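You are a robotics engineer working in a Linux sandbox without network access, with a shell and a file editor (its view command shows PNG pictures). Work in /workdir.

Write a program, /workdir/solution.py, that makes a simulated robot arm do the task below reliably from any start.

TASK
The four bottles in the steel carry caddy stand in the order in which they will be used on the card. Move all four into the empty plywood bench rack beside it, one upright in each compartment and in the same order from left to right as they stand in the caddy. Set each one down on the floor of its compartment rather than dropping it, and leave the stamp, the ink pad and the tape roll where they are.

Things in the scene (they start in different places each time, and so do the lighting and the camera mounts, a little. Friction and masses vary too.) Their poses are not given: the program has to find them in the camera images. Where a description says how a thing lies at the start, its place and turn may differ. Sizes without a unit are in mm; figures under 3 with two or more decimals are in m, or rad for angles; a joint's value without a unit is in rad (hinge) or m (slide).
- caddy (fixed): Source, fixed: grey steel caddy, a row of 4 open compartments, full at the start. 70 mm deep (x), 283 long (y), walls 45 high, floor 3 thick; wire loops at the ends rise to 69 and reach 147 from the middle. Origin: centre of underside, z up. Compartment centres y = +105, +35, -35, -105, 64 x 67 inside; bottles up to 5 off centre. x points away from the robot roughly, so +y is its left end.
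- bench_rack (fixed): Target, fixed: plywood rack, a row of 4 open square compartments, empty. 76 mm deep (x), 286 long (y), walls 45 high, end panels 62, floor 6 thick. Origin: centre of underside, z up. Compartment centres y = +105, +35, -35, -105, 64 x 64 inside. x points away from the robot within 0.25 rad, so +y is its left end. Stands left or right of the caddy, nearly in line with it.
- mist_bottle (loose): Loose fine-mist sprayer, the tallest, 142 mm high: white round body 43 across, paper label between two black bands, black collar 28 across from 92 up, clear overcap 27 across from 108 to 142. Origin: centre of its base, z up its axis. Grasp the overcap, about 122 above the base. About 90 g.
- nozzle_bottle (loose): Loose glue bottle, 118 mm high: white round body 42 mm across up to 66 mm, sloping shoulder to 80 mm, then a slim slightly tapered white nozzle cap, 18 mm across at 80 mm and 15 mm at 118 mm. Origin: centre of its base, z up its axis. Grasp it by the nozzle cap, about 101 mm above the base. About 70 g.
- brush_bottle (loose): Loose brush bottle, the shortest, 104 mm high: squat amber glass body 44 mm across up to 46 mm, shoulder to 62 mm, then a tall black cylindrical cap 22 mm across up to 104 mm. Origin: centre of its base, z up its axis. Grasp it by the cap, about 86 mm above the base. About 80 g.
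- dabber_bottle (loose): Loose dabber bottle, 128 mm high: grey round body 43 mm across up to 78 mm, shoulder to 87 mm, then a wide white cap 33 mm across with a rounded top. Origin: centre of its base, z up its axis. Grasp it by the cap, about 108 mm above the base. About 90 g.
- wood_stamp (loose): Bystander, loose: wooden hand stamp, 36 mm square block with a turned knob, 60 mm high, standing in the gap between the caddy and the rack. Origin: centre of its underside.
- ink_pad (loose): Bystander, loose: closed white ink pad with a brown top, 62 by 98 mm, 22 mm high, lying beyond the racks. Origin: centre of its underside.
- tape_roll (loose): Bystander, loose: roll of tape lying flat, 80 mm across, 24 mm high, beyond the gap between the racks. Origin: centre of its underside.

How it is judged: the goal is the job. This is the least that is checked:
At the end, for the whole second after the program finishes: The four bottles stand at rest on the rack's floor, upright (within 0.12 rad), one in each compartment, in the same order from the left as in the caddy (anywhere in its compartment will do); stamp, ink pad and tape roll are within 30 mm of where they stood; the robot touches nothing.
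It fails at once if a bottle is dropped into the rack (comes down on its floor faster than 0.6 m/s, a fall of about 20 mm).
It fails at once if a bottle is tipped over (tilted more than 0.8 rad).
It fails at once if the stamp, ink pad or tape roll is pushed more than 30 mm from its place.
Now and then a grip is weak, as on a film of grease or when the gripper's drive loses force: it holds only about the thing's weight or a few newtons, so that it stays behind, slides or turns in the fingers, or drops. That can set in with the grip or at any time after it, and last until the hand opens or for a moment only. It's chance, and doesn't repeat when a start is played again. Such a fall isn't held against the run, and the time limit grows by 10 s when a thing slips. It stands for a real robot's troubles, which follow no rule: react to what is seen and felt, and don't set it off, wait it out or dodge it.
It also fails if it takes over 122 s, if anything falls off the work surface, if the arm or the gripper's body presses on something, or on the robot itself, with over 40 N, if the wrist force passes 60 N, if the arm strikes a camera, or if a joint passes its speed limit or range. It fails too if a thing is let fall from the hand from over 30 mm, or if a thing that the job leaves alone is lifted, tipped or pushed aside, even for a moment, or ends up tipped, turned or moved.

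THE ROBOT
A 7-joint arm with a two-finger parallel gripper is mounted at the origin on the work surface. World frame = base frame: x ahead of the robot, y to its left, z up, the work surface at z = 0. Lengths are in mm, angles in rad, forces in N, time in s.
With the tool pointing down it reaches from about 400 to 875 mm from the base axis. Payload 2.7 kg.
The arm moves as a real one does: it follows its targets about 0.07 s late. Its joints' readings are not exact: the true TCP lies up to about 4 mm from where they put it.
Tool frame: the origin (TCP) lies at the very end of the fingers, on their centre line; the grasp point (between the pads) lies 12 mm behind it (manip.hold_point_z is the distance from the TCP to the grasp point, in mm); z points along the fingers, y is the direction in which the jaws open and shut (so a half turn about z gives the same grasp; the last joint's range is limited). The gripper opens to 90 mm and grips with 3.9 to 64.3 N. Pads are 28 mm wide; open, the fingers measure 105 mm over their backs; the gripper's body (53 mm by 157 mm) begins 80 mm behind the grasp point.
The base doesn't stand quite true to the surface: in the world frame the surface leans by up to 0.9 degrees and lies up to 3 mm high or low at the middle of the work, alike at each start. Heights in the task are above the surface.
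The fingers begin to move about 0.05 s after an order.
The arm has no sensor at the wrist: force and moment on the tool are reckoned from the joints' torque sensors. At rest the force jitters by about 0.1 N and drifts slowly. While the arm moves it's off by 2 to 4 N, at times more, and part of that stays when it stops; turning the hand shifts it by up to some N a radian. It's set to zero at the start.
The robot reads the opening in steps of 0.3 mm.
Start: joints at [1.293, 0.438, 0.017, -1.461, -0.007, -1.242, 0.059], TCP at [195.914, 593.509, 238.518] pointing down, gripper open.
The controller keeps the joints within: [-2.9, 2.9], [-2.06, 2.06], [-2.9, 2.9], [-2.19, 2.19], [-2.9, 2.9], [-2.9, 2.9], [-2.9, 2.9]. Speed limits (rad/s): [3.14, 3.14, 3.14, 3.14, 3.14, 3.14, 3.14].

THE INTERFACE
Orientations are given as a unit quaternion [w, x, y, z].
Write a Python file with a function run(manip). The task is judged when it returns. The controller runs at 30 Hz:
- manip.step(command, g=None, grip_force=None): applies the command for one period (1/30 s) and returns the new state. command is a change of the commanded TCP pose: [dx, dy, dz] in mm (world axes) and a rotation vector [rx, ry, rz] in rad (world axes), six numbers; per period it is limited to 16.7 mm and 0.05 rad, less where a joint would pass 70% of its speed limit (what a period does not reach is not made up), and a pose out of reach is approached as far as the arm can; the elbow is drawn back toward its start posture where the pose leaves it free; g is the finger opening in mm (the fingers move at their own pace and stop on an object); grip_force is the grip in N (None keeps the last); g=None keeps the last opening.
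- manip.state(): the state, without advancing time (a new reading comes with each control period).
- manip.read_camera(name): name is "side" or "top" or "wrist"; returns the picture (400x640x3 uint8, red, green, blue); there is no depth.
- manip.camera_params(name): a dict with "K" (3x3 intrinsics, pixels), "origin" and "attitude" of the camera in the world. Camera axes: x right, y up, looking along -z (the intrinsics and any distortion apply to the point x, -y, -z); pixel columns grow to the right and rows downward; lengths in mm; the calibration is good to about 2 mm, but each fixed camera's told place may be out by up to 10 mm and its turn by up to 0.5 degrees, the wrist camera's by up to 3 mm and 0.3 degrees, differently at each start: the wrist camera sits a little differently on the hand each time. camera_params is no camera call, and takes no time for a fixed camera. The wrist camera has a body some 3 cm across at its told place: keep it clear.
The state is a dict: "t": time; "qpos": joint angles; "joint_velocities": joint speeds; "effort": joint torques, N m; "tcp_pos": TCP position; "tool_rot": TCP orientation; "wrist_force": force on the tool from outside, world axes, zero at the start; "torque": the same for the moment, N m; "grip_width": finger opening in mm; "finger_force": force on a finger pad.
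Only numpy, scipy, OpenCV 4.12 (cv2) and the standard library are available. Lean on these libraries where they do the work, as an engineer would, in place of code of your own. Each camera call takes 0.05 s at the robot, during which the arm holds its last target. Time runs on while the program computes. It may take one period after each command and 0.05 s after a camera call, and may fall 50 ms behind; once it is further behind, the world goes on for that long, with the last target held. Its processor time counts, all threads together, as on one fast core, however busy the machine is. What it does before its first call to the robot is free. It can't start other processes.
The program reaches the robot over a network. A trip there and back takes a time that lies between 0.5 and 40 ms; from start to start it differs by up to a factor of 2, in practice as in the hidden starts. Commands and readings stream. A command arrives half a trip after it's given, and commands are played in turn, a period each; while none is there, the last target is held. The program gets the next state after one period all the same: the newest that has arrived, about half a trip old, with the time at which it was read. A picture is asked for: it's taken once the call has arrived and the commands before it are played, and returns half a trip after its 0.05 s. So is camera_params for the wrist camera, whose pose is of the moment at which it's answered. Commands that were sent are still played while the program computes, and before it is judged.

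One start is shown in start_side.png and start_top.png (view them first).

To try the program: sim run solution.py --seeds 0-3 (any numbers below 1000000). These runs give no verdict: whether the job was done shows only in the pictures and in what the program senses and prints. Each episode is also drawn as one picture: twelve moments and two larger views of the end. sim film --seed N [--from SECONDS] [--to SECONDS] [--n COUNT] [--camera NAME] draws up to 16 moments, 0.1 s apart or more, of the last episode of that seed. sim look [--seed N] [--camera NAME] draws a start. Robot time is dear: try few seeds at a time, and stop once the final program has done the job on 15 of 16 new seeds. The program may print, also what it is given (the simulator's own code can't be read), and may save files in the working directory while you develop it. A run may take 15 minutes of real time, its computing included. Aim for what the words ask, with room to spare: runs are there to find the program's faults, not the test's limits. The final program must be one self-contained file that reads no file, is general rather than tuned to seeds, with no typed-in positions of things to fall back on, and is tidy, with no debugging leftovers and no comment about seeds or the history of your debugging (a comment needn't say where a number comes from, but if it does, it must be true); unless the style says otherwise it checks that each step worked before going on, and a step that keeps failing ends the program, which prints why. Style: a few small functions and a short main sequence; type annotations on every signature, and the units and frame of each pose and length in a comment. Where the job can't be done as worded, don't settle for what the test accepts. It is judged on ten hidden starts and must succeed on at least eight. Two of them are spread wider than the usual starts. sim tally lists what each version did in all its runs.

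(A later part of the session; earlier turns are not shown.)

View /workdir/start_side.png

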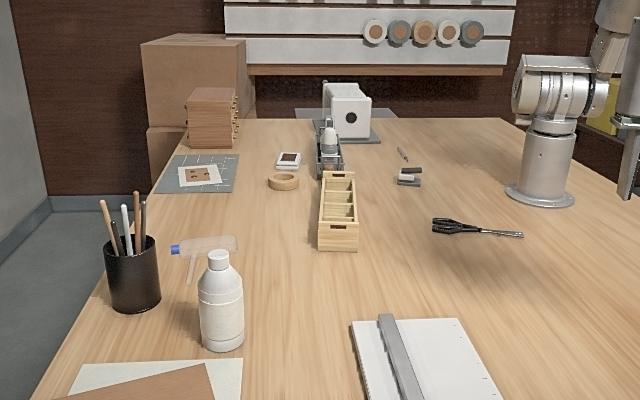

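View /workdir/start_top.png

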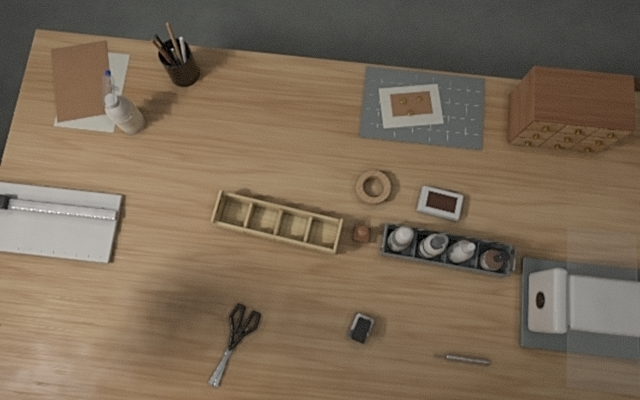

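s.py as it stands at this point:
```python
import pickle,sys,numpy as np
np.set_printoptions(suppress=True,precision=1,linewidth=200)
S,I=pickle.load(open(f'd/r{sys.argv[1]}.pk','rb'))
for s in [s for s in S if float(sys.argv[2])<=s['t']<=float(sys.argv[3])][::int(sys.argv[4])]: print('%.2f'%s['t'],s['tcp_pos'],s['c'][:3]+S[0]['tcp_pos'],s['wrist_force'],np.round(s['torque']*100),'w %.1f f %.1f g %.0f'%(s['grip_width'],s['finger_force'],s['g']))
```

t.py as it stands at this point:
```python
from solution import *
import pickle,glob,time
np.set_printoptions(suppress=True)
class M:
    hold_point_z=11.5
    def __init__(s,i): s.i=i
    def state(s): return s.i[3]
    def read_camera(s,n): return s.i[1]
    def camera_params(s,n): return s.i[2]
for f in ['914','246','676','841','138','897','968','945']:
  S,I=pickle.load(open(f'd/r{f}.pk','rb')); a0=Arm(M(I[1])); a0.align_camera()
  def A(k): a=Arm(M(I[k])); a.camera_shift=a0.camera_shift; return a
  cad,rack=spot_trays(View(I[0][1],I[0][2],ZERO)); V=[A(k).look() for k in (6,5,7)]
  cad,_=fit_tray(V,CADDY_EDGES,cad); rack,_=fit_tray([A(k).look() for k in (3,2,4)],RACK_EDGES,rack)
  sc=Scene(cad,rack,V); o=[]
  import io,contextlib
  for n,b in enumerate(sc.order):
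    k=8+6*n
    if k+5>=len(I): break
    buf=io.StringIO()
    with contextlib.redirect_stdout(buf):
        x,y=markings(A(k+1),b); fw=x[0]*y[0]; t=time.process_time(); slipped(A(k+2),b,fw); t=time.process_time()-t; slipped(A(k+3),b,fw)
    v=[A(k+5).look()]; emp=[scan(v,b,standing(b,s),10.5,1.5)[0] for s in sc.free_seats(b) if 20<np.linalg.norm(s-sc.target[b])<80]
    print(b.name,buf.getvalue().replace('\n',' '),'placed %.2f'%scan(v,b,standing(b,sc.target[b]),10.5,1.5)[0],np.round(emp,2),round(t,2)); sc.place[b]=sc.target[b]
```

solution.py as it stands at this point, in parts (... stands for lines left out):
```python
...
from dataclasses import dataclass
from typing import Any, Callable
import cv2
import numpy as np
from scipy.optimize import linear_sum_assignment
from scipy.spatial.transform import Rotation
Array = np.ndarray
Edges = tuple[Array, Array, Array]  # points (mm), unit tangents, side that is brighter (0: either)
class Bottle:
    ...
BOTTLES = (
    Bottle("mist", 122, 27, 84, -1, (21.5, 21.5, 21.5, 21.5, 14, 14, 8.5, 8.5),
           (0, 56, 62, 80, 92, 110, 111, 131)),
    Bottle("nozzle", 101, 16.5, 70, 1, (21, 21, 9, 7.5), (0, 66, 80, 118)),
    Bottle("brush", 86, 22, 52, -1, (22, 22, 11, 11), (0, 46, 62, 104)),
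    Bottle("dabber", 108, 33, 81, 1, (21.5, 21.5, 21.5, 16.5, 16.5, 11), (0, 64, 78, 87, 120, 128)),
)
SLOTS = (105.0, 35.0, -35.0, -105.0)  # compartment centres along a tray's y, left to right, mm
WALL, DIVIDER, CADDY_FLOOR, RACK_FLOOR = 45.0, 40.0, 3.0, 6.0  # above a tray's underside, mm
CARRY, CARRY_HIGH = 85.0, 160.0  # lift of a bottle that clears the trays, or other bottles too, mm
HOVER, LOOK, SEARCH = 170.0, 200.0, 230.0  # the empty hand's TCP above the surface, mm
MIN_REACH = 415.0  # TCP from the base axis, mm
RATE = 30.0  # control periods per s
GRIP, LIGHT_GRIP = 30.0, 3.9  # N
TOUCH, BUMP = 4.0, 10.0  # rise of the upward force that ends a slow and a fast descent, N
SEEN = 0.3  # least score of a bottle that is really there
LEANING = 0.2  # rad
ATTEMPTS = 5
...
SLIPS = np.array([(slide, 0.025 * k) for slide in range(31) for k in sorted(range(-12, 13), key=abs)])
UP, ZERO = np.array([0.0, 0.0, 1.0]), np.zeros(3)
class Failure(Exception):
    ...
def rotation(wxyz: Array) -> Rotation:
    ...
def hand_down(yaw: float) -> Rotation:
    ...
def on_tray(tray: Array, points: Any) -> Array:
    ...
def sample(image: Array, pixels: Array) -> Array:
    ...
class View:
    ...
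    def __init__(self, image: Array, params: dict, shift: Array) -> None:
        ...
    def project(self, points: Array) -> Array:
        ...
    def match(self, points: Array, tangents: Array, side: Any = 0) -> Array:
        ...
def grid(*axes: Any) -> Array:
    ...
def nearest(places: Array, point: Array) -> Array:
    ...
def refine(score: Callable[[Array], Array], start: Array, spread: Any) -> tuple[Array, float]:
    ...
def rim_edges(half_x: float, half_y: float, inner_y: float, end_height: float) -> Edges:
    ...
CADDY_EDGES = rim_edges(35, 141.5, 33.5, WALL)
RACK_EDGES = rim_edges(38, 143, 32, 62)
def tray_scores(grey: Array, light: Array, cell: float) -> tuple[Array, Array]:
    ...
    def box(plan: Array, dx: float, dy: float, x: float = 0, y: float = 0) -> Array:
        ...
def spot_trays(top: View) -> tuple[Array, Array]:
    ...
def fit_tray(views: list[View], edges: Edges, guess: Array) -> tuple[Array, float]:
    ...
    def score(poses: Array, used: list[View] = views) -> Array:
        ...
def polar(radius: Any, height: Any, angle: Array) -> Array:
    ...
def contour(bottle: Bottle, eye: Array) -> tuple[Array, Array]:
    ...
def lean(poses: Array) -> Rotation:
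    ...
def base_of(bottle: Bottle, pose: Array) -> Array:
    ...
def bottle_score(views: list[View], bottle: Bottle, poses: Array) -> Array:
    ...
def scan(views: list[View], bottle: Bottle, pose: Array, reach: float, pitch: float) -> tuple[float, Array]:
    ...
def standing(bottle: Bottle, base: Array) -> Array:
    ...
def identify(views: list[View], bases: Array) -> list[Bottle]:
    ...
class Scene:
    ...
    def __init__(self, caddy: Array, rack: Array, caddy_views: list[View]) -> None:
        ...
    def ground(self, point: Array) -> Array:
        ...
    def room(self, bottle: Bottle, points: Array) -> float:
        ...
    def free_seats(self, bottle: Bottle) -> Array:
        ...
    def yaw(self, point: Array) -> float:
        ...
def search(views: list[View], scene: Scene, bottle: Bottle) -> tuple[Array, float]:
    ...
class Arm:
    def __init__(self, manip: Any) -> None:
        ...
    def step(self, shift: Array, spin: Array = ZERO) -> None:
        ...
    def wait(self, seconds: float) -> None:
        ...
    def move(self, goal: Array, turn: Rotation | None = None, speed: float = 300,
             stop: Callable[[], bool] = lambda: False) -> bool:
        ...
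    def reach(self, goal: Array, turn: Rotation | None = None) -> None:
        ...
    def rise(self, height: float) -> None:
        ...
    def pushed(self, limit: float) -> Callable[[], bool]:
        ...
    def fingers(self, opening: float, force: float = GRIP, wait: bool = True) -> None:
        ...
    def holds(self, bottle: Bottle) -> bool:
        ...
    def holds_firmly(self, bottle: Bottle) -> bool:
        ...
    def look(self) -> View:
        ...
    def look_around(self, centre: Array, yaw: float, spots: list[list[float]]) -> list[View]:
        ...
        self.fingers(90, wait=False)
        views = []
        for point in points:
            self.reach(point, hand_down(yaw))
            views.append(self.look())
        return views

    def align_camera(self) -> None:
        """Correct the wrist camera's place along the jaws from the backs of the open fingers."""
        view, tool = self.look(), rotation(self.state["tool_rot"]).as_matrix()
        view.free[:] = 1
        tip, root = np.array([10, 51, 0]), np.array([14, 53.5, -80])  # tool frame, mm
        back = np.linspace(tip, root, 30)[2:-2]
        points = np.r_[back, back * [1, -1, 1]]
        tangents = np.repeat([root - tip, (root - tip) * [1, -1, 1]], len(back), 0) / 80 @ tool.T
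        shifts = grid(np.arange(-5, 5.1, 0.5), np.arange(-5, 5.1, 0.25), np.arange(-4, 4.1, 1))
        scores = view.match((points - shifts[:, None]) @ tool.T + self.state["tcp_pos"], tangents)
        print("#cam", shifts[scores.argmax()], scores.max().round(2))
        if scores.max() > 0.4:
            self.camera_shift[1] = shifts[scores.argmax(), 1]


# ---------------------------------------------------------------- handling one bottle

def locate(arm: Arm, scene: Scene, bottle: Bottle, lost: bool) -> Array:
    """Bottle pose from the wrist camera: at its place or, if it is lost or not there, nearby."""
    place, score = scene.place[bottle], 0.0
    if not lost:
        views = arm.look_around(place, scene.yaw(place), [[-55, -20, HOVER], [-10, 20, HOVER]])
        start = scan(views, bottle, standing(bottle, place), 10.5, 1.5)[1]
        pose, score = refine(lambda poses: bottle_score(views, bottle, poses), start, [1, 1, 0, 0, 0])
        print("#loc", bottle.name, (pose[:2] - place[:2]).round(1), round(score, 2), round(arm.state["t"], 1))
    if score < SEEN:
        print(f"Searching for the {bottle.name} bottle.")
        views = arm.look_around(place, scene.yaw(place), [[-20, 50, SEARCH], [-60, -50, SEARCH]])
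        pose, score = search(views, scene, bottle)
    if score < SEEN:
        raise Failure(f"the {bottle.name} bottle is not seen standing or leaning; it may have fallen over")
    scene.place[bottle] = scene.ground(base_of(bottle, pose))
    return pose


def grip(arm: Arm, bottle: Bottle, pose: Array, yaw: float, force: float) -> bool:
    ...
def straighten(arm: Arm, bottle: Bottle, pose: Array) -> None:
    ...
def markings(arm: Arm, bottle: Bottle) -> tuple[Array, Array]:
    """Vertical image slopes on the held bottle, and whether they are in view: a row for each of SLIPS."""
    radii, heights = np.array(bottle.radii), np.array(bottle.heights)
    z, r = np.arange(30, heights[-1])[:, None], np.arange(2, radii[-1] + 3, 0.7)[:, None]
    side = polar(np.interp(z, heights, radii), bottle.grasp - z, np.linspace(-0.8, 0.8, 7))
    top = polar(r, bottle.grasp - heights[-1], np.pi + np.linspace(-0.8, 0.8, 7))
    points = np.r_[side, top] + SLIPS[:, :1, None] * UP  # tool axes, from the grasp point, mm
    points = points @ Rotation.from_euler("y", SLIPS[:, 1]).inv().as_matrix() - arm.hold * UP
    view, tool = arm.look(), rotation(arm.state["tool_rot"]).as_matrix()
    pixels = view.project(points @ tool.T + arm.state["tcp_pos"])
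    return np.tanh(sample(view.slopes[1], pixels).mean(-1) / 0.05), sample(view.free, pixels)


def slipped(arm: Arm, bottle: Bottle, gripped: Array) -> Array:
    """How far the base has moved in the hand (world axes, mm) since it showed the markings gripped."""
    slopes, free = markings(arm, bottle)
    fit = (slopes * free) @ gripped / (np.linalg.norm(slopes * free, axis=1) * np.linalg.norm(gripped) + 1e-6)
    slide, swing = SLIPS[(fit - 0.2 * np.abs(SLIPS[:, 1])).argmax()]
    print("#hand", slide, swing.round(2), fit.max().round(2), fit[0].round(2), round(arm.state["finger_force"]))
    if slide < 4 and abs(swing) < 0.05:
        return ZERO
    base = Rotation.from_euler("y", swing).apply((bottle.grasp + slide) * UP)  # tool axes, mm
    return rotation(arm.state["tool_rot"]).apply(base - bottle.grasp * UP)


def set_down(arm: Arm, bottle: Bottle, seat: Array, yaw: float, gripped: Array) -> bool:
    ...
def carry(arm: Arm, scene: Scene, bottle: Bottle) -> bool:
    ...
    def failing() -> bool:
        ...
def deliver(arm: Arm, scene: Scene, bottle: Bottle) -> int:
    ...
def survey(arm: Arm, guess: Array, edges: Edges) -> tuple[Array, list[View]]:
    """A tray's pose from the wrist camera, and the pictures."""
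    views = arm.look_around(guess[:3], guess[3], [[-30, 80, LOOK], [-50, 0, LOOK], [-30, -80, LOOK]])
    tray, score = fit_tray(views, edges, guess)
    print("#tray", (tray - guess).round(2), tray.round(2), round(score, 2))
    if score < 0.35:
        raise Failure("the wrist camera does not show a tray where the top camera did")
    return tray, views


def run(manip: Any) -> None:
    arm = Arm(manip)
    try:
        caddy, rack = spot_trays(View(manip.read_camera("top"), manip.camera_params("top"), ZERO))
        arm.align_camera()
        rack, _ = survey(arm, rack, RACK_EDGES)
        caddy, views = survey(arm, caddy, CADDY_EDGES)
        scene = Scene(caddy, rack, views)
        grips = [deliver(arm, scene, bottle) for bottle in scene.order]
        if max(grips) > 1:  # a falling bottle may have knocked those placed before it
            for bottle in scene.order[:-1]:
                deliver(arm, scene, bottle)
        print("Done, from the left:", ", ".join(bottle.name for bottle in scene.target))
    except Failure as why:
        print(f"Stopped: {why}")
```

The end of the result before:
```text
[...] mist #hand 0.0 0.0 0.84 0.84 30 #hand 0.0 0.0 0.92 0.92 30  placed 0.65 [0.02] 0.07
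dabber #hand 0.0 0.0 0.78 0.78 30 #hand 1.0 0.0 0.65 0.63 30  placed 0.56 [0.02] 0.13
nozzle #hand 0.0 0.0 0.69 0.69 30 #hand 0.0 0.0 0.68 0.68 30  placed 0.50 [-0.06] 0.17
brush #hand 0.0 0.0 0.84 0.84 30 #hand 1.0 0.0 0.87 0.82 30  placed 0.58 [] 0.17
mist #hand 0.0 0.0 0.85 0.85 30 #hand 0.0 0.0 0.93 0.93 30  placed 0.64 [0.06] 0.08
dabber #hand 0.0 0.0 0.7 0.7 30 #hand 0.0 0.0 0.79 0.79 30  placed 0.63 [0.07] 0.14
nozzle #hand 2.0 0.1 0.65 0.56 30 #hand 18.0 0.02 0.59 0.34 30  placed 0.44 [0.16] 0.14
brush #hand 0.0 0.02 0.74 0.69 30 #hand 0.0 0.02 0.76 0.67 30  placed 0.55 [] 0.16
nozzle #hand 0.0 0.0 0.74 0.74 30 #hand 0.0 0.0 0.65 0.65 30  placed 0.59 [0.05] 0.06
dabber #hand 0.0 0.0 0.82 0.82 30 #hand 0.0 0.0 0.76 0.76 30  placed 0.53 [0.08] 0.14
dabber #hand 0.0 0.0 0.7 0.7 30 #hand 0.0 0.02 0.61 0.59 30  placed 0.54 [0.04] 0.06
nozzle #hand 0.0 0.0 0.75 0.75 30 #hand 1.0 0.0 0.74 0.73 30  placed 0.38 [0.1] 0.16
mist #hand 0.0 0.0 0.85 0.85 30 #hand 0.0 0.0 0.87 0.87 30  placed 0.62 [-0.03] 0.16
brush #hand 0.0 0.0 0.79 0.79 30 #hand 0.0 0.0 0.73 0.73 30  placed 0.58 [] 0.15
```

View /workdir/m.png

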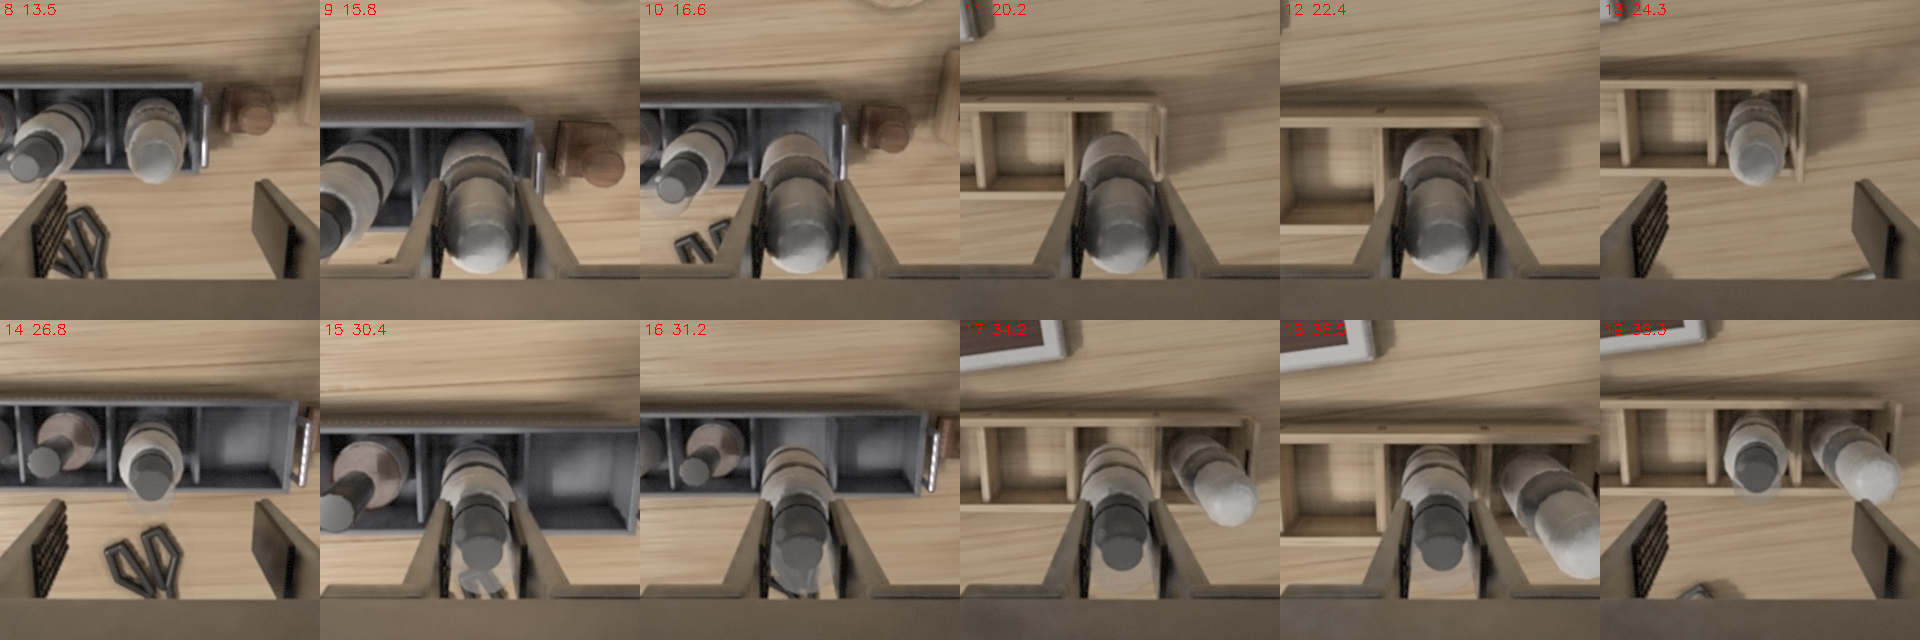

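```bash
cd /workdir; python3 s.py 841 59.2 66.5 6 | cut -c1-28,50-; python3 s.py 841 44.3 51.5 8 | cut -c1-28,50-;python3 s.py 841 29.8 36.5 8 | cut -c1-28,50-; python3 -c "
import pickle,cv2,numpy as np
R=[]
for f,k in (('897',21),('914',9),('841',27)):
  S,I=pickle.load(open(f'd/r{f}.pk','rb')); R.append(np.hstack([cv2.resize(I[k+j][1][160:350,270:390,::-1],None,fx=3,fy=3) for j in range(4)]))
cv2.imwrite('m.png',np.vstack(R))"
```

View /workdir/m.png

```text
59.23 [472.7 347.8  89.1] [4.6 -0.5  1.8] [ 11. -62. -38.] w 44.6 f 0.0 g 0
59.42 [472.5 347.7  89.2] [4.7 -0.7  1.5] [  6. -62. -38.] w 29.6 f 0.0 g 0
59.62 [472.4 347.5  89.2] [4.5 -0.6  0.2] [  7. -63. -39.] w 16.3 f 29.5 g 0
59.91 [472.2 347.5  89.3] [4.5 -0.2  0.5] [ 14. -62. -39.] w 16.3 f 29.5 g 0
60.11 [470.3 345.9 104.9] [4.4 -0.9 -2.4] [-46. -90. -34.] w 16.3 f 29.5 g 0
60.31 [472.  347.2 143.4] [4.1 -1.7 -0.5] [-48. -32.  -0.] w 16.3 f 29.5 g 0
60.51 [472.9 348.  167.3] [4.8 -0.9 -1.6] [-63. -43.  -2.] w 16.3 f 29.5 g 0
60.79 [472.9 347.2 169.4] [4.  -1.  -2.9] [-61. -51.  -8.] w 16.3 f 29.5 g 0
60.99 [472.5 329.3 171.2] [4.4  0.8 -0.9] [ 15. -44. -29.] w 16.3 f 29.5 g 0
61.19 [474.4 289.1 170.9] [44 0.7 0.2] [ 37. -59. -46.] w 16.3 f 29.5 g 0
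61.39 [476.4 239.1 171.7] [4.   1.1 -0.7] [ 30. -57. -43.] w 16.3 f 29.5 g 0
61.59 [478.4 182.3 172.4] [4.9  0.1 -0.5] [  7. -55. -33.] w 16.3 f 29.5 g 0
61.79 [480.4 123.2 173.1] [4.5  0.2 -0.6] [  7. -43. -24.] w 15.5 f 29.9 g 0
61.99 [482.2  67.1 173.7] [4.7 -0.6 -0.6] [-10. -79. -44.] w 15.5 f 29.8 g 0
62.19 [483.7  18.9 174.3] [4.5  0.2 -1.9] [ -7. -85. -49.] w 15.5 f 29.8 g 0
62.39 [482.9 -16.5 174.8] [4.1 -0.  -0.7] [ 10. -63. -42.] w 15.5 f 29.8 g 0
62.59 [485.  -33.5 175.7] [4.3 -0.2  0.5] [ 27. -27. -25.] w 15.5 f 29.8 g 0
62.79 [489.2 -36.9 168.9] [4.9 -1.4  2. ] [ -3. -59. -30.] w 15.5 f 29.8 g 0
62.99 [486.5 -34.2 149.6] [4.5 -1.8 -0.6] [-34. -69. -32.] w 15.5 f 29.8 g 0
63.19 [486.8 -33.  148.2] [4.5 -2.4  0.5] [-51. -64. -23.] w 15.5 f 29.8 g 0
63.39 [485.9 -32.1 147.2] [4.6 -2.   0.5] [-34. -60. -26.] w 15.5 f 29.8 g 0
63.59 [486.1 -32.8 148.7] [4.3 -1.6 -0. ] [-32. -60. -26.] w 15.5 f 29.8 g 0
63.79 [487.  -33.3 151.2] [4.8 -1.7 -1. ] [-55. -54. -15.] w 15.5 f 29.8 g 0
63.99 [487.5 -33.2 151.5] [4.4 -1.5 -1.1] [-50. -47. -15.] w 15.5 f 29.8 g 0
64.19 [487.3 -32.8 150.9] [4.4 -1.6 -0.6] [-44. -39. -10.] w 15.5 f 29.8 g 0
64.39 [487.3 -33.  150.5] [4.5 -1.4 -0.4] [-38. -41. -14.] w 15.5 f 29.8 g 0
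64.67 [486.9 -33.  148.9] [4.8 -1.   0.6] [ -8. -40. -21.] w 15.5 f 29.8 g 0
64.88 [486.9 -33.4 138.3] [4.6 -1.1  1.8] [ 10. -59. -38.] w 15.5 f 29.8 g 0
65.08 [486.  -34.2 115.6] [4.7 -0.6  1.3] [ 29. -61. -45.] w 15.5 f 29.8 g 0
65.28 [485.7 -33.5 104.2] [4.4 -0.9  1.3] [ 16. -84. -56.] w 15.5 f 29.8 g 0
65.47 [486.2 -33.2 104.1] [4.  -1.2  1.2] [  2. -78. -49.] w 15.5 f 29.8 g 0
65.67 [487.  -33.1 102.8] [4.8 -1.1  1.1] [  3. -68. -41.] w 15.5 f 29.8 g 0
65.88 [486.6 -33.   99.3] [4.  -1.   1.4] [ 13. -70. -45.] w 15.5 f 29.8 g 0
66.08 [487.2 -32.8  97.1] [4.5  0.9 16.9] [ 54. -28. -40.] w 15.5 f 30.1 g 0
66.36 [487.4 -32.7  97.1] [4.   0.8 19.2] [ 46. -14. -38.] w 15.5 f 30.2 g 40
44.30 [472.4 271.9  73.3] [4.8 -2.1  0.8] [-51. -72. -23.] w 50.1 f 0.0 g 0
44.57 [472.2 271.8  73.4] [4.8 -2.   0.7] [-52. -75. -24.] w 23.3 f 0.1 g 0
44.91 [472.  271.6  73.5] [4.8 -2.  -0.5] [-55. -82. -26.] w 21.1 f 30.0 g 0
45.17 [472.3 271.7  97.9] [4.5 -1.  -1.4] [-39. -85. -33.] w 21.1 f 30.0 g 0
45.44 [473.7 272.7 145. ] [4.8 -1.5 -2.1] [-76. -72. -14.] w 21.1 f 30.0 g 0
45.78 [473.5 272.3 154.1] [4.3 -1.2 -2.6] [-66. -87. -26.] w 21.1 f 30.0 g 0
46.05 [473.  247.4 155.8] [4.   0.  -0.9] [ -8. -36. -16.] w 21.1 f 30.0 g 0
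46.32 [473.9 188.9 156.2] [4.3  0.2 -0.2] [ 14. -66. -43.] w 21.1 f 30.0 g 0
46.58 [474.7 115.1 157.2] [4.6  0.1 -1.1] [ -9. -79. -43.] w 21.1 f 30.0 g 0
46.85 [475.4  36.5 158.1] [4.3  0.3 -0.2] [ 24. -61. -44.] w 21.1 f 30.0 g 0
47.12 [473.3 -34.5 159.3] [4.7  0.  -0.4] [ 14. -62. -44.] w 21.1 f 30.0 g 0
47.38 [474.8 -85.4 160.9] [4.2  0.4 -1.6] [ 11. -74. -50.] w 21.1 f 30.0 g 0
47.65 [ 475.9 -105.7  159.5]4] [2.6 1.1 0.5] [ 56. -71. -60.] w 21.1 f 30.0 g 0
47.92 [ 478.3 -104.5  138.9]9] [ 2.4 -0.6 -0.1] [  5. -60. -36.] w 21.1 f 30.0 g 0
48.18 [ 477.5 -102.9  132.9]9] [ 2.  -1.2  0.3] [-15. -52. -26.] w 21.1 f 30.0 g 0
48.45 [ 478.  -102.   132.9]5] [ 2.  -1.5 -0. ] [-31. -53. -22.] w 21.1 f 30.0 g 0
48.72 [ 478.7 -102.7  135.6]5] [ 1.5 -1.1 -0.8] [-34. -45. -17.] w 21.1 f 30.0 g 0
48.98 [ 479.1 -102.7  136.3]5] [ 1.4 -1.3 -1. ] [-43. -44. -12.] w 21.1 f 30.0 g 0
49.25 [ 478.5 -102.5  135.4] ] [ 1.5 -1.4 -0.8] [-43. -44. -14.] w 21.1 f 30.0 g 0
49.52 [ 479.  -102.4  135.2]5] [ 0.9 -1.6 -1. ] [-51. -30.  -4.] w 21.1 f 30.0 g 0
49.86 [ 479.  -102.9  123.6]9] [ 1.2 -2.1  2. ] [-19. -12.  -1.] w 21.1 f 30.0 g 0
50.12 [ 477.7 -103.1   94.6]9] [ 1.8 -2.1  0.5] [-32. -40. -13.] w 21.1 f 30.0 g 0
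50.39 [ 477.9 -102.7   89.3] ] [ 1.6 -2.2  1.2] [-31. -30.  -8.] w 21.1 f 30.0 g 0
50.66 [ 479.  -102.6   88. ] ] [ 1.6 -1.7  0.6] [-29. -36. -13.] w 21.1 f 30.0 g 0
50.92 [ 478.6 -102.3   83.3] ] [ 1.6 -1.6  0. ] [-33. -44. -16.] w 21.1 f 30.0 g 0
51.19 [ 478.5 -102.4   79.1] ] [ 2.  -1.8  0.2] [-37. -56. -22.] w 21.1 f 30.0 g 0
29.80 [463.6 206.7 112. ] [4.  -1.4  1.1] [ -9. -11.  -4.] w 55.1 f 0.0 g 55
30.07 [463.  206.3 109.6] [4.2 -1.6  1.9] [-13. -14.  -3.] w 47.6 f 0.0 g 0
30.33 [462.7 206.  109.7] [4.7 -1.5  0.7] [-15. -30. -10.] w 26.9 f 29.7 g 0
30.68 [461.7 205.7 110.5] [4.8 -0.9 -1.6] [-15. -49. -22.] w 26.9 f 29.7 g 0
30.95 [462.2 206.  152. ] [4.6 -0.7 -3.5] [ -70. -113.  -39.] w 26.9 f 29.7 g 0
31.22 [463.4 206.9 187.8] [4.9 -0.8 -1.1] [-45. -68. -23.] w 26.9 f 29.7 g 0
31.57 [464.4 202.9 191.2] [4.1  0.3 -1.1] [-14. -40. -17.] w 26.9 f 29.7 g 0
31.83 [463.6 161.2 191.9] [4.2  0.3 -0.5] [  9. -64. -39.] w 26.9 f 29.7 g 0
32.10 [464.9  96.  192.8] [4.8 -0.2 -0.7] [ -1. -86. -48.] w 26.9 f 29.7 g 0
32.37 [466.   18.4 193.9] [4.4 -0.2 -1.5] [-22. -75. -35.] w 26.9 f 29.7 g 0
32.63 [464.7 -59.4 195.5] [4.9  0.2 -0.7] [  9. -57. -38.] w 26.9 f 29.7 g 0
32.90 [ 466.5 -124.8  196.5]3] [ 2.9 -0.7 -1.8] [-30. -96. -49.] w 26.9 f 29.7 g 0
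33.17 [ 467.4 -165.9  196.8]6] [ 3.9 -0.6 -0.6] [  -2. -114.  -67.] w 26.9 f 29.7 g 0
33.43 [ 469.7 -175.   192. ]5] [ 3.  -0.9  0.8] [-11. -81. -43.] w 26.9 f 29.7 g 0
33.70 [ 468.9 -172.5  169.3]7] [ 2.7 -2.  -0.7] [-51. -79. -31.] w 26.9 f 29.7 g 0
33.97 [ 469.7 -171.3  167.9]3] [ 2.9 -2.1  0.1] [-49. -80. -33.] w 26.9 f 29.7 g 0
34.31 [ 470.1 -172.   170.6]1] [ 3.  -1.1 -1.2] [-41. -96. -44.] w 26.9 f 29.7 g 0
34.58 [ 471.4 -173.   160.3]5] [ 3.2 -1.3  1. ] [-13. -85. -46.] w 26.9 f 29.7 g 0
34.84 [ 469.6 -173.2  130.7]3] [ 2.3 -1.  -0.4] [ -3. -56. -32.] w 26.9 f 29.7 g 0
35.11 [ 470.5 -172.5  128.5]8] [ 1.9 -1.1  0.5] [-13. -45. -24.] w 26.9 f 29.7 g 0
35.38 [ 470.8 -172.   125.5]8] [ 2.  -1.3  0.3] [-20. -52. -25.] w 26.9 f 29.7 g 0
35.64 [ 470.7 -171.6  120.9]8] [ 2.4 -1.1  0.8] [ -7. -59. -33.] w 26.9 f 29.7 g 0
35.91 [ 470.5 -172.2  116.9]8] [ 2.2 -0.7  0.5] [  5. -54. -34.] w 26.9 f 29.7 g 0
36.17 [ 470.5 -172.4  112.9]8] [ 2.8 -0.2  0.6] [ 20. -70. -46.] w 26.9 f 29.7 g 0
36.44 [ 471.4 -172.5  110.6]3] [ 1.9  1.7 13.5] [ 58. -35. -42.] w 26.9 f 29.7 g 0
```

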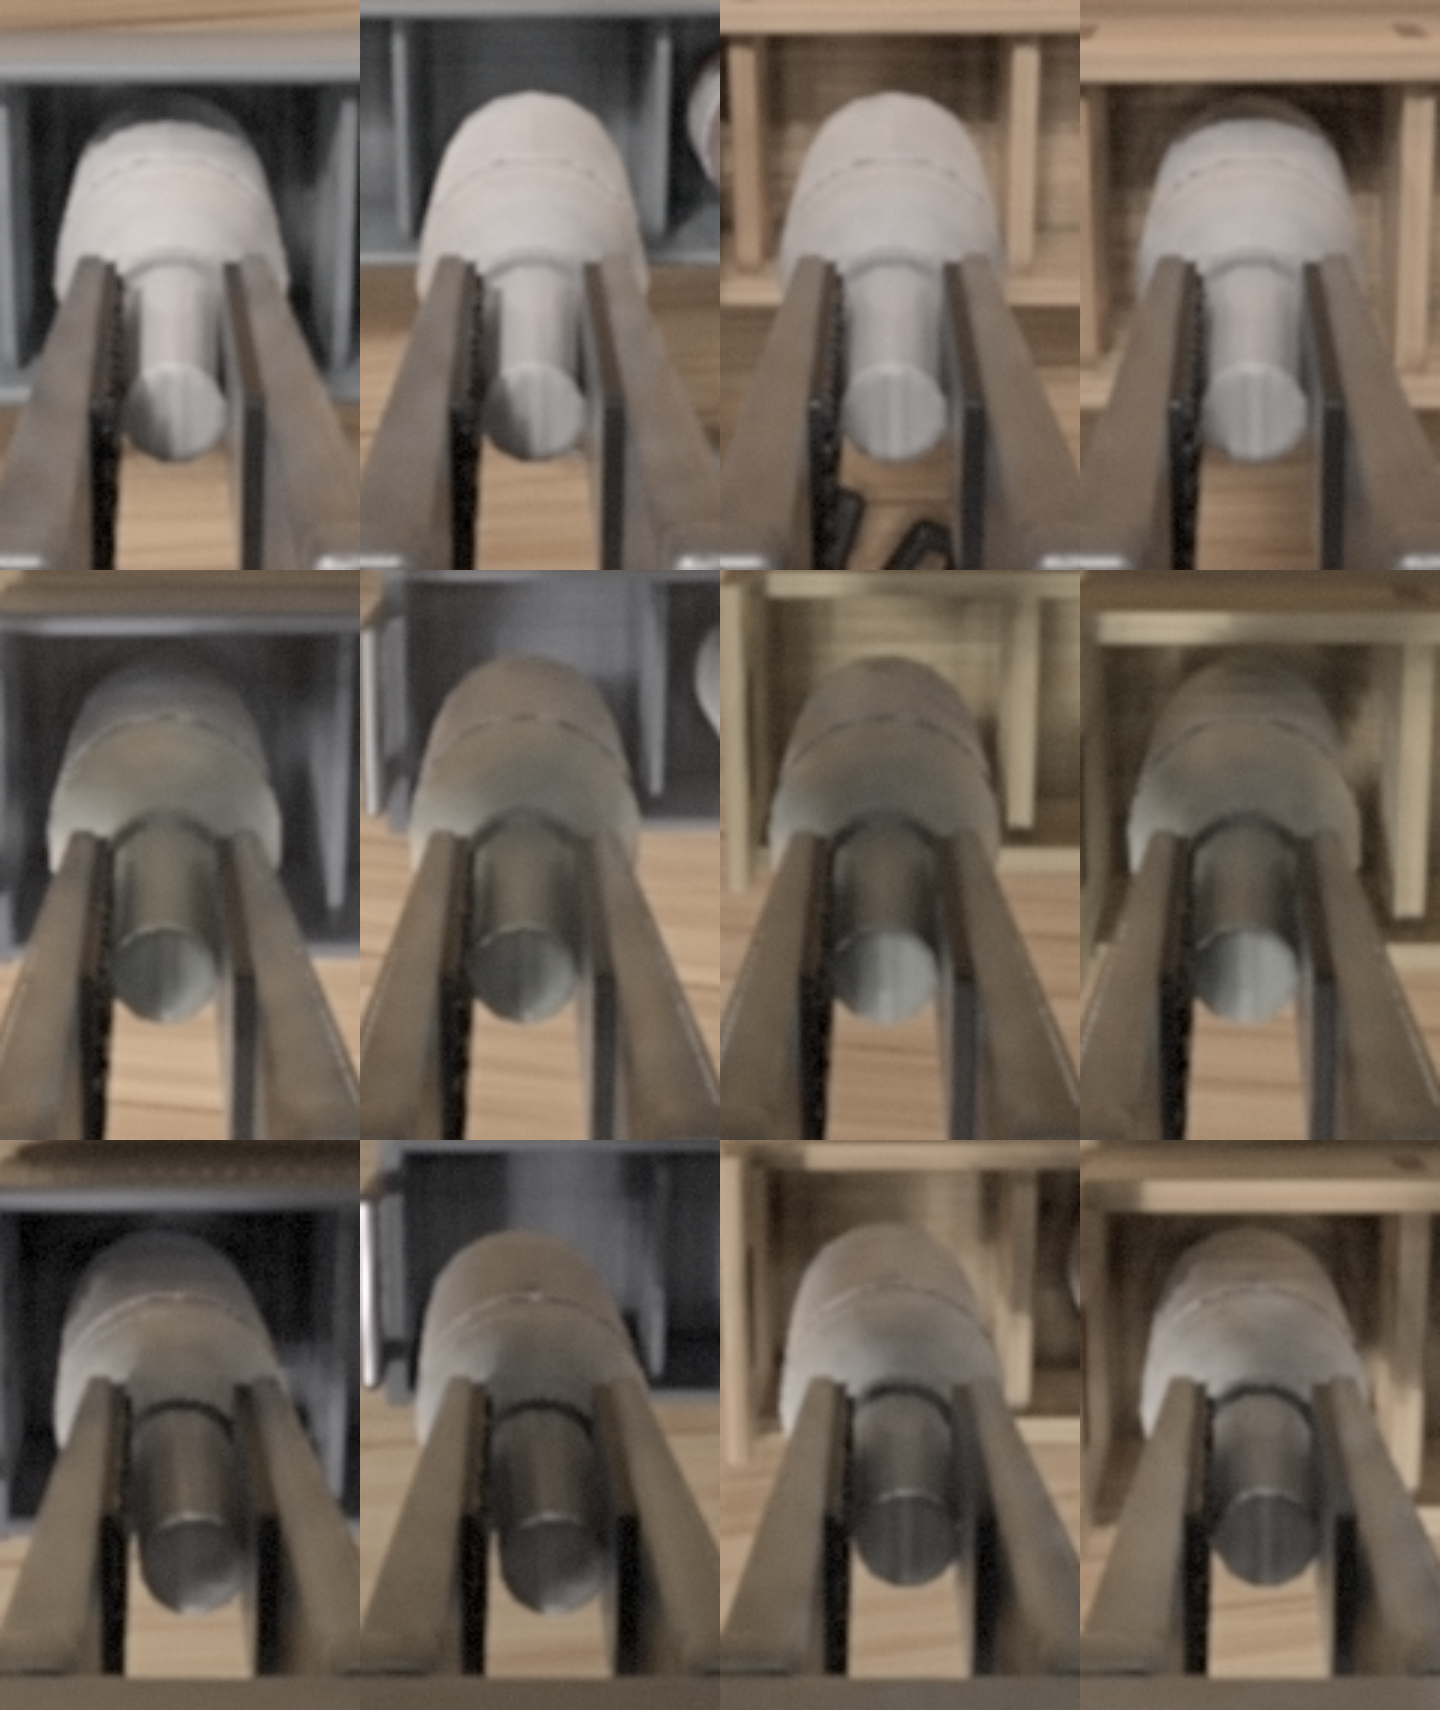

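```bash
cd /workdir; python3 - <<'E'
s=open('solution.py').read()
s=s.replace("np.arange(30, heights[-1])","np.arange(WALL - 3, heights[-1])")
s=s.replace('''    slide, swing = SLIPS[(fit - 0.2 * np.abs(SLIPS[:, 1])).argmax()]''','''    fit -= SLIPS[:, 0] / 200 + np.abs(SLIPS[:, 1]) / 2  # a large slip needs more evidence
    slide, swing = SLIPS[fit.argmax()]''')
s=s.replace("if slide < 4 and abs(swing) < 0.05:","if fit.max() < fit[0] + 0.15 or (slide < 4 and abs(swing) < 0.06):")
a=s.index("    def align_camera"); b=s.index("# ---------------------------------------------------------------- handling")
s=s[:a]+'''    def align_camera(self) -> None:
        """Correct the wrist camera's place from where the open fingers appear in its picture."""
        view, tool = self.look(), rotation(self.state["tool_rot"]).as_matrix()
        view.free[:] = 1

        def fit(a: list[float], b: list[float], shifts: Array) -> Array:
            """The camera shift that best shows the edge a-b of both fingers; all tool frame, mm."""
            edge = np.linspace(a, b, 24)
            points = np.r_[edge, edge * [1, -1, 1]]
            tangents = np.repeat(points[[1, 25]] - points[[0, 24]], 24, 0) @ tool.T
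            scores = view.match((points - shifts[:, None]) @ tool.T + self.state["tcp_pos"], tangents)
            print("#cam", shifts[scores.argmax()], scores.max().round(2))
            return shifts[scores.argmax()] if scores.max() > 0.4 else ZERO

        near = np.arange(-5, 5.1, 0.25)
        across = fit([10, 51, -5], [14, 53.5, -75], grid(near[::2], near, near[4:-4:4]))[1]  # their backs
        ahead = fit([11, 46, 0], [11, 49.5, 0], grid(near, [across], [0]))[0]  # their tips
        self.camera_shift = np.array([ahead, across, 0])


'''+s[b:]
open('solution.py','w').write(s)
E
python3 t.py | grep -v '^#id'
```

```text
#cam [-2.5  0.5 -1. ] 0.78
#cam [-0.5  0.5  0. ] 0.72
nozzle #hand 0.0 0.0 0.76 0.76 30 #hand 2.0 -0.08 0.57 0.54 30  placed 0.57 [0.01] 0.06
dabber #hand 0.0 0.0 0.79 0.79 30 #hand 0.0 0.0 0.78 0.78 30  placed 0.48 [-0.] 0.15
mist #hand 0.0 0.0 0.9 0.9 30 #hand 0.0 0.0 0.88 0.88 30  placed 0.59 [0.05] 0.15
brush #hand 0.0 0.0 0.9 0.9 30 #hand 0.0 0.0 0.89 0.89 30  placed 0.51 [] 0.16
#cam [-1.5  -1.75 -3.  ] 0.69
#cam [-0.25 -1.75  0.  ] 0.76
nozzle #hand 0.0 0.0 0.73 0.73 30 #hand 1.0 0.0 0.68 0.65 30  placed 0.56 [-0.07] 0.04
mist #hand 0.0 0.0 0.85 0.85 30 #hand 0.0 0.0 0.93 0.93 30  placed 0.68 [-0.01] 0.13
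brush #hand 0.0 0.0 0.73 0.73 30 #hand 0.0 0.0 0.67 0.67 30  placed 0.63 [0.03] 0.17
dabber #hand 0.0 0.0 0.81 0.81 30 #hand 1.0 0.0 0.78 0.75 30  placed 0.63 [] 0.07
#cam [-4.5  -1.75 -2.  ] 0.7
#cam [-3.25 -1.75  0.  ] 0.72
mist #hand 0.0 0.0 0.86 0.86 30 #hand 0.0 0.0 0.94 0.94 30  placed 0.64 [0.02] 0.06
brush #hand 0.0 0.0 0.93 0.93 30 #hand 0.0 0.0 0.85 0.85 30  placed 0.62 [0.08] 0.15
dabber #hand 0.0 0.0 0.72 0.72 30 #hand 0.0 0.0 0.75 0.75 30  placed 0.55 [-0.06] 0.06
nozzle #hand 0.0 0.0 0.78 0.78 30 #hand 0.0 0.0 0.67 0.67 30  placed 0.54 [] 0.15
#cam [-3.   0.5  0. ] 0.66
#cam [-5.   0.5  0. ] 0.38
dabber #hand 0.0 -0.02 0.73 0.69 30 #hand 0.0 0.0 0.73 0.73 30  placed 0.52 [0.] 0.06
mist #hand 0.0 0.0 0.83 0.83 30 #hand 0.0 0.0 0.9 0.9 30  placed 0.65 [-0.02] 0.15
brush #hand 0.0 0.0 0.87 0.87 30 #hand 5.0 0.0 0.62 0.53 30  placed 0.56 [0.11] 0.17
nozzle #hand 0.0 0.0 0.76 0.76 29 #hand 8.0 0.0 0.53 0.11 30  placed 0.43 [] 0.05
#cam [-3.5  -2.25  2.  ] 0.76
#cam [-1.25 -2.25  0.  ] 0.66
mist #hand 0.0 0.0 0.85 0.85 30 #hand 0.0 0.0 0.92 0.92 30  placed 0.65 [0.02] 0.06
dabber #hand 0.0 0.0 0.83 0.83 30 #hand 1.0 0.0 0.73 0.7 30  placed 0.56 [0.02] 0.16
nozzle #hand 0.0 0.0 0.7 0.7 30 #hand 0.0 0.0 0.74 0.74 30  placed 0.50 [-0.06] 0.16
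brush #hand 0.0 0.0 0.9 0.9 30 #hand 1.0 0.0 0.91 0.9 30  placed 0.58 [] 0.16
#cam [-3.5  -0.75 -1.  ] 0.76
#cam [-1.5  -0.75  0.  ] 0.69
mist #hand 0.0 0.0 0.87 0.87 30 #hand 0.0 0.0 0.94 0.94 30  placed 0.64 [0.06] 0.06
dabber #hand 0.0 0.0 0.79 0.79 30 #hand 0.0 0.0 0.89 0.89 30  placed 0.63 [0.07] 0.16
nozzle #hand 0.0 0.02 0.69 0.66 30 #hand 0.0 0.0 0.58 0.58 30  placed 0.44 [0.16] 0.17
brush #hand 0.0 0.02 0.81 0.75 30 #hand 0.0 0.02 0.82 0.73 30  placed 0.55 [] 0.16
#cam [-3.   -0.25  0.  ] 0.71
#cam [-1.5  -0.25  0.  ] 0.64
nozzle #hand 0.0 -0.02 0.75 0.7 30 #hand 0.0 0.0 0.66 0.66 30  placed 0.59 [0.05] 0.07
dabber #hand 0.0 0.0 0.85 0.85 30 #hand 0.0 0.0 0.79 0.79 30  placed 0.53 [0.07] 0.15
#cam [ 0.5   0.75 -4.  ] 0.61
#cam [-2.75  0.75  0.  ] 0.31
dabber #hand 0.0 0.0 0.72 0.72 30 #hand 0.0 0.0 0.64 0.64 30  placed 0.54 [0.04] 0.06
nozzle #hand 0.0 0.0 0.78 0.78 30 #hand 1.0 0.0 0.78 0.78 30  placed 0.38 [0.1] 0.14
mist #hand 0.0 0.0 0.84 0.84 30 #hand 0.0 0.0 0.89 0.89 30  placed 0.62 [-0.03] 0.15
brush #hand 0.0 0.0 0.78 0.78 30 #hand 0.0 0.0 0.73 0.73 30  placed 0.58 [] 0.15
```

```bash
cd /workdir; sed -i 's/fit(\[11, 46, 0\], \[11, 49.5, 0\]/fit([13.5, 46, 0], [13.5, 49.5, 0]/; s/fit(\[10, 51, -5\], \[14, 53.5, -75\]/fit([13.5, 51, -5], [17, 53.5, -75]/' solution.py; cat > t2.py <<'E'
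exec(open('t.py').read().split("for f in")[0])
R=[]
for f in ['914','246','676','841','138','897','968','945']:
  S,I=pickle.load(open(f'd/r{f}.pk','rb')); print(f)
  for k in (1,3,6): a=Arm(M(I[k])); a.align_camera()
  a=Arm(M(I[1])); a.align_camera(); v=a.look(); im=cv2.resize(I[1][1][...,::-1],None,fx=2,fy=2)
  P=np.r_[np.linspace([13.5,46,0],[13.5,49.5,0],3),np.linspace([13.5,51,-5],[17,53.5,-75],8)]; P=np.r_[P,P*[1,-1,1]]
  for u in v.project(rotation(a.state['tool_rot']).apply(P)+a.state['tcp_pos']): cv2.circle(im,tuple(((u+.5)*2).astype(int)),1,(0,0,255),-1)
  R.append(im[440:720,240:1100])
cv2.imwrite('m.png',np.vstack([np.hstack(R[i:i+2]) for i in (0,2,4,6)]))
E
python3 t2.py | paste - - - - - - - - - | tr -s ' \t' ' '
```

View /workdir/m.png

```text
914 #cam [0.5 0.5 2. ] 0.82 #cam [2. 0.5 0. ] 0.72 #cam [ 0.5 0.75 -1. ] 0.69 #cam [1.5 0.75 0. ] 0.68 #cam [0.5 1.25 1. ] 0.8 #cam [1.5 1.25 0. ] 0.65 #cam [0.5 0.5 2. ] 0.82 #cam [2. 0.5 0. ] 0.72
246 #cam [ 1.5 -1.75 0. ] 0.71 #cam [ 2.25 -1.75 0. ] 0.76 #cam [ 1. -2. 4.] 0.8 #cam [ 2. -2. 0.] 0.68 #cam [ 2. -1.5 -4. ] 0.79 #cam [ 2.75 -1.5 0. ] 0.71 #cam [ 1.5 -1.75 0. ] 0.71 #cam [ 2.25 -1.75 0. ] 0.76
676 #cam [-1. -1.5 -4. ] 0.74 #cam [-0.75 -1.5 0. ] 0.75 #cam [-1.5 -1.25 4. ] 0.67 #cam [-1.25 -1.25 0. ] 0.68 #cam [-1. -0.75 -4. ] 0.7 #cam [-1. -0.75 0. ] 0.66 #cam [-1. -1.5 -4. ] 0.74 #cam [-0.75 -1.5 0. ] 0.75
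841 #cam [ 0.5 0.75 -1. ] 0.69 #cam [-2.75 0.75 0. ] 0.36 #cam [-3. -2. -3.] 0.86 #cam [-2.75 -2. 0. ] 0.76 #cam [-2. -1.5 1. ] 0.73 #cam [-1.5 -1.5 0. ] 0.74 #cam [ 0.5 0.75 -1. ] 0.69 #cam [-2.75 0.75 0. ] 0.36
138 #cam [-0.5 -2.25 4. ] 0.8 #cam [ 1.25 -2.25 0. ] 0.66 #cam [ 0. -2.25 -2. ] 0.73 #cam [ 1.25 -2.25 0. ] 0.59 #cam [ 0. -1.75 2. ] 0.63 #cam [ 1.5 -1.75 0. ] 0.66 #cam [-0.5 -2.25 4. ] 0.8 #cam [ 1.25 -2.25 0. ] 0.66
897 #cam [-0.5 -0.75 2. ] 0.8 #cam [ 1. -0.75 0. ] 0.69 #cam [-1. -1. 3.] 0.72 #cam [ 0.75 -1. 0. ] 0.71 #cam [ 0. -0.25 -1. ] 0.65 #cam [ 1.25 -0.25 0. ] 0.69 #cam [-0.5 -0.75 2. ] 0.8 #cam [ 1. -0.75 0. ] 0.69
968 #cam [ 0. -0.25 1. ] 0.75 #cam [ 1. -0.25 0. ] 0.64 #cam [ 0. -0.25 -1. ] 0.85 #cam [ 1. -0.25 0. ] 0.64 #cam [0. 0. 4.] 0.8 #cam [1.5 0. 0. ] 0.61 #cam [ 0. -0.25 1. ] 0.75 #cam [ 1. -0.25 0. ] 0.64
945 #cam [ 3.5 0.75 -4. ] 0.64 #cam [-0.25 0.75 0. ] 0.31 #cam [-0.5 -2.75 -1. ] 0.77 #cam [ 0.75 -2.75 0. ] 0.7 #cam [-0.5 -2.5 0. ] 0.76 #cam [ 0.75 -2.5 0. ] 0.71 #cam [ 3.5 0.75 -4. ] 0.64 #cam [-0.25 0.75 0. ] 0.31
```

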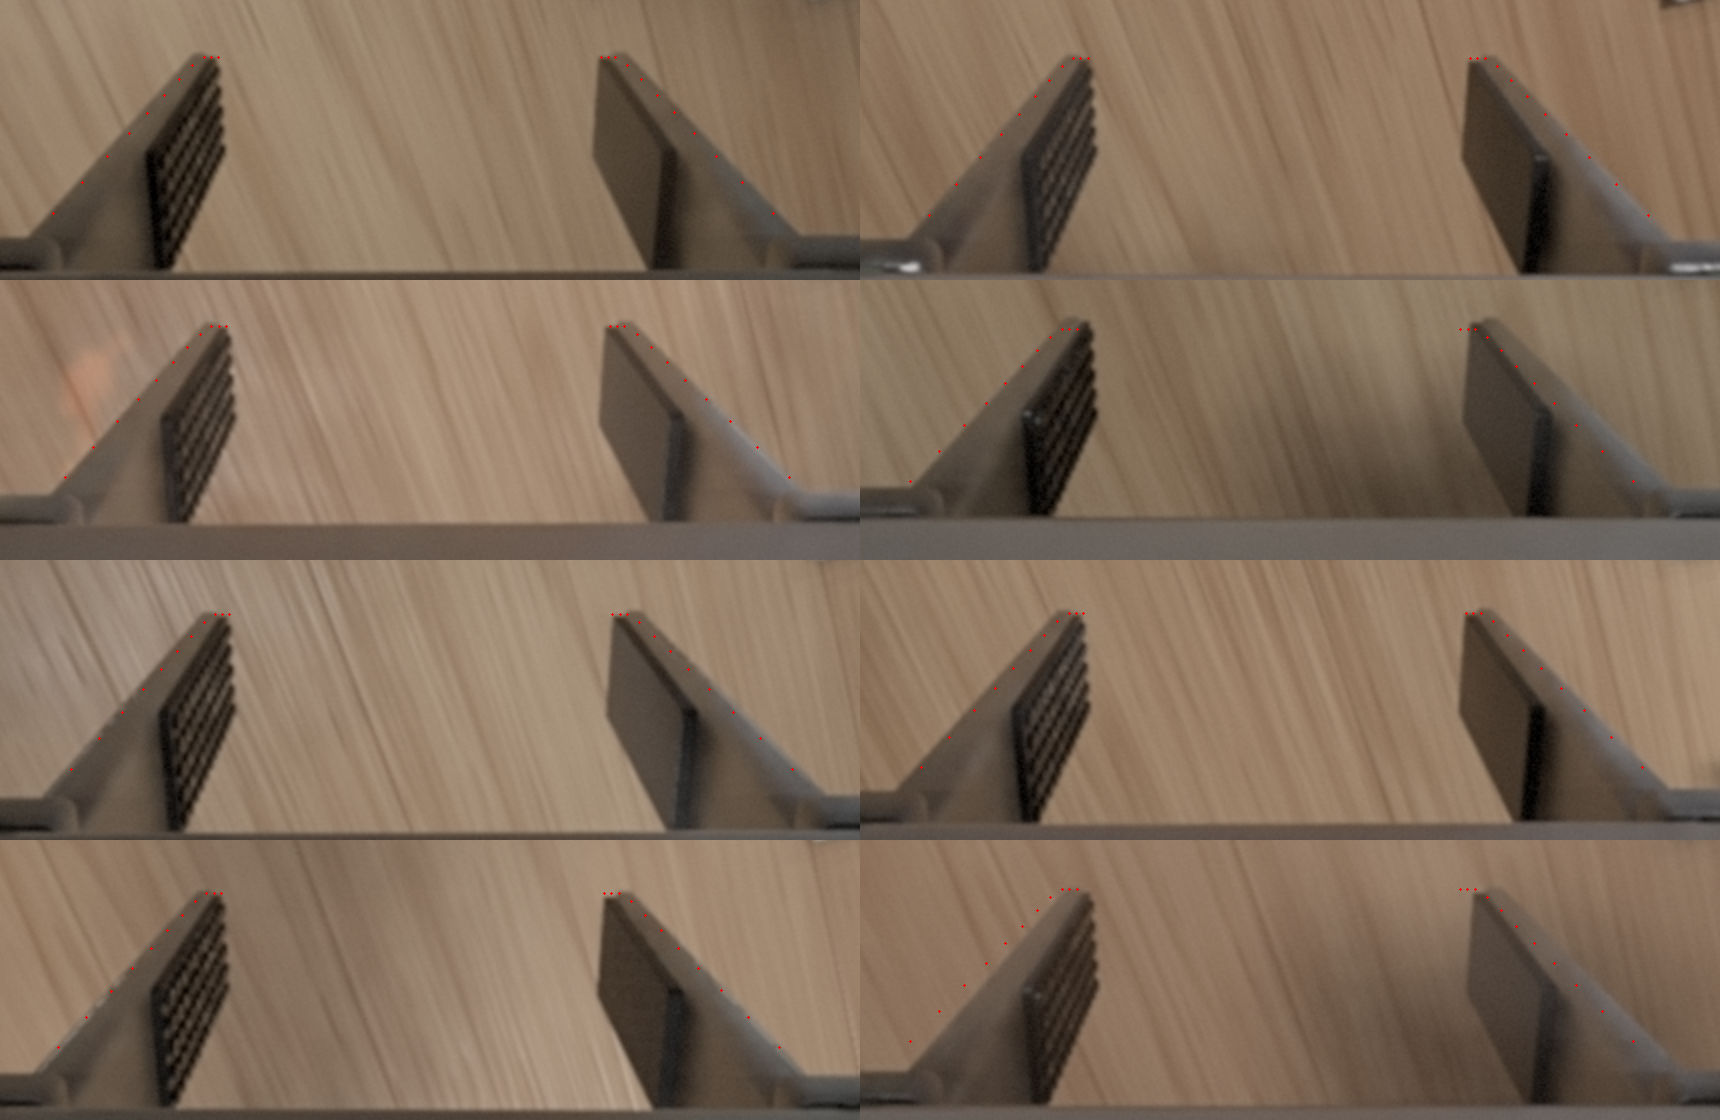

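```bash
cd /workdir; python3 - <<'E'
s=open('solution.py').read()
a=s.index("    def align_camera"); b=s.index("# ---------------------------------------------------------------- handling")
s=s[:a]+'''    def align_camera(self) -> None:
        """Correct the wrist camera's place from where the open fingers appear in its picture."""
        view, tool = self.look(), rotation(self.state["tool_rot"]).as_matrix()
        view.free[:] = 1
        edges = np.array([[[13.5, 51, -5], [17, 53.5, -75]],  # a finger's back, tool frame, mm
                          [[13.5, 46, 0], [13.5, 49.5, 0]],  # its tip
                          [[11, 45, 0], [-11, 45, 0]]])  # the end of its pad
        edges = np.r_[edges, edges * [1, -1, 1]]
        points = np.linspace(edges[:, 0], edges[:, 1], 16).reshape(-1, 3)
        tangents = np.tile(edges[:, 1] - edges[:, 0], (16, 1)) / 10 @ tool.T
        shifts = grid(np.arange(-5, 5.1, 0.25), np.arange(-5, 5.1, 0.25), [0])
        scores = view.match((points - shifts[:, None]) @ tool.T + self.state["tcp_pos"], tangents)
        print("#cam", shifts[scores.argmax()], scores.max().round(2))
        if scores.max() > 0.35:
            self.camera_shift = shifts[scores.argmax()]


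'''+s[b:]
s=s.replace("        arm.align_camera()\n","        arm.look_around(rack[:3], rack[3], SURVEY[:1])\n        arm.align_camera()\n")
s=s.replace("[[-30, 80, LOOK], [-50, 0, LOOK], [-30, -80, LOOK]]","SURVEY")
s=s.replace("HOVER, LOOK, SEARCH = 170.0, 200.0, 230.0  # the empty hand's TCP above the surface, mm\n","""HOVER = 170.0  # TCP above the surface at which the empty hand clears all bottles, mm
# TCP places for wrist pictures, from the foot of the thing looked at, in tray axes, mm.
SURVEY = [[-30, 80, 200], [-50, 0, 200], [-30, -80, 200]]
CLOSE_UP = [[-55, -20, HOVER], [-10, 20, HOVER]]
SEARCH = [[-20, 50, 230], [-60, -50, 230]]
""").replace("scene.yaw(place), [[-55, -20, HOVER], [-10, 20, HOVER]])","scene.yaw(place), CLOSE_UP)").replace("[[-20, 50, SEARCH], [-60, -50, SEARCH]]","SEARCH")
open('solution.py','w').write(s)
E
python3 t2.py | paste - - - - - | tr -s ' \t' ' '
```

```text
914 #cam [1.25 0.5 0. ] 0.69 #cam [1. 0.75 0. ] 0.65 #cam [1. 1.5 0. ] 0.63 #cam [1.25 0.5 0. ] 0.69
246 #cam [ 2. -1.75 0. ] 0.7 #cam [ 1.75 -2. 0. ] 0.68 #cam [ 2.25 -1.5 0. ] 0.69 #cam [ 2. -1.75 0. ] 0.7
676 #cam [-1. -1.5 0. ] 0.74 #cam [-1.25 -1.25 0. ] 0.7 #cam [-1. -0.5 0. ] 0.71 #cam [-1. -1.5 0. ] 0.74
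841 #cam [-2.5 -2.25 0. ] 0.69 #cam [-3. -2.25 0. ] 0.78 #cam [-1.75 -1.75 0. ] 0.64 #cam [-2.5 -2.25 0. ] 0.69
138 #cam [ 0.75 -2. 0. ] 0.56 #cam [ 0.5 -2.5 0. ] 0.55 #cam [ 1.25 -2. 0. ] 0.54 #cam [ 0.75 -2. 0. ] 0.56
897 #cam [ 0.5 -0.5 0. ] 0.66 #cam [ 0. -0.75 0. ] 0.56 #cam [ 0.5 -0.25 0. ] 0.55 #cam [ 0.5 -0.5 0. ] 0.66
968 #cam [ 1. -0.5 0. ] 0.66 #cam [ 0.5 -0.5 0. ] 0.68 #cam [1. 0. 0.] 0.61 #cam [ 1. -0.5 0. ] 0.66
945 #cam [ 0.25 -2.75 0. ] 0.58 #cam [ 0.25 -2.75 0. ] 0.63 #cam [ 0. -2.5 0. ] 0.66 #cam [ 0.25 -2.75 0. ] 0.58
```

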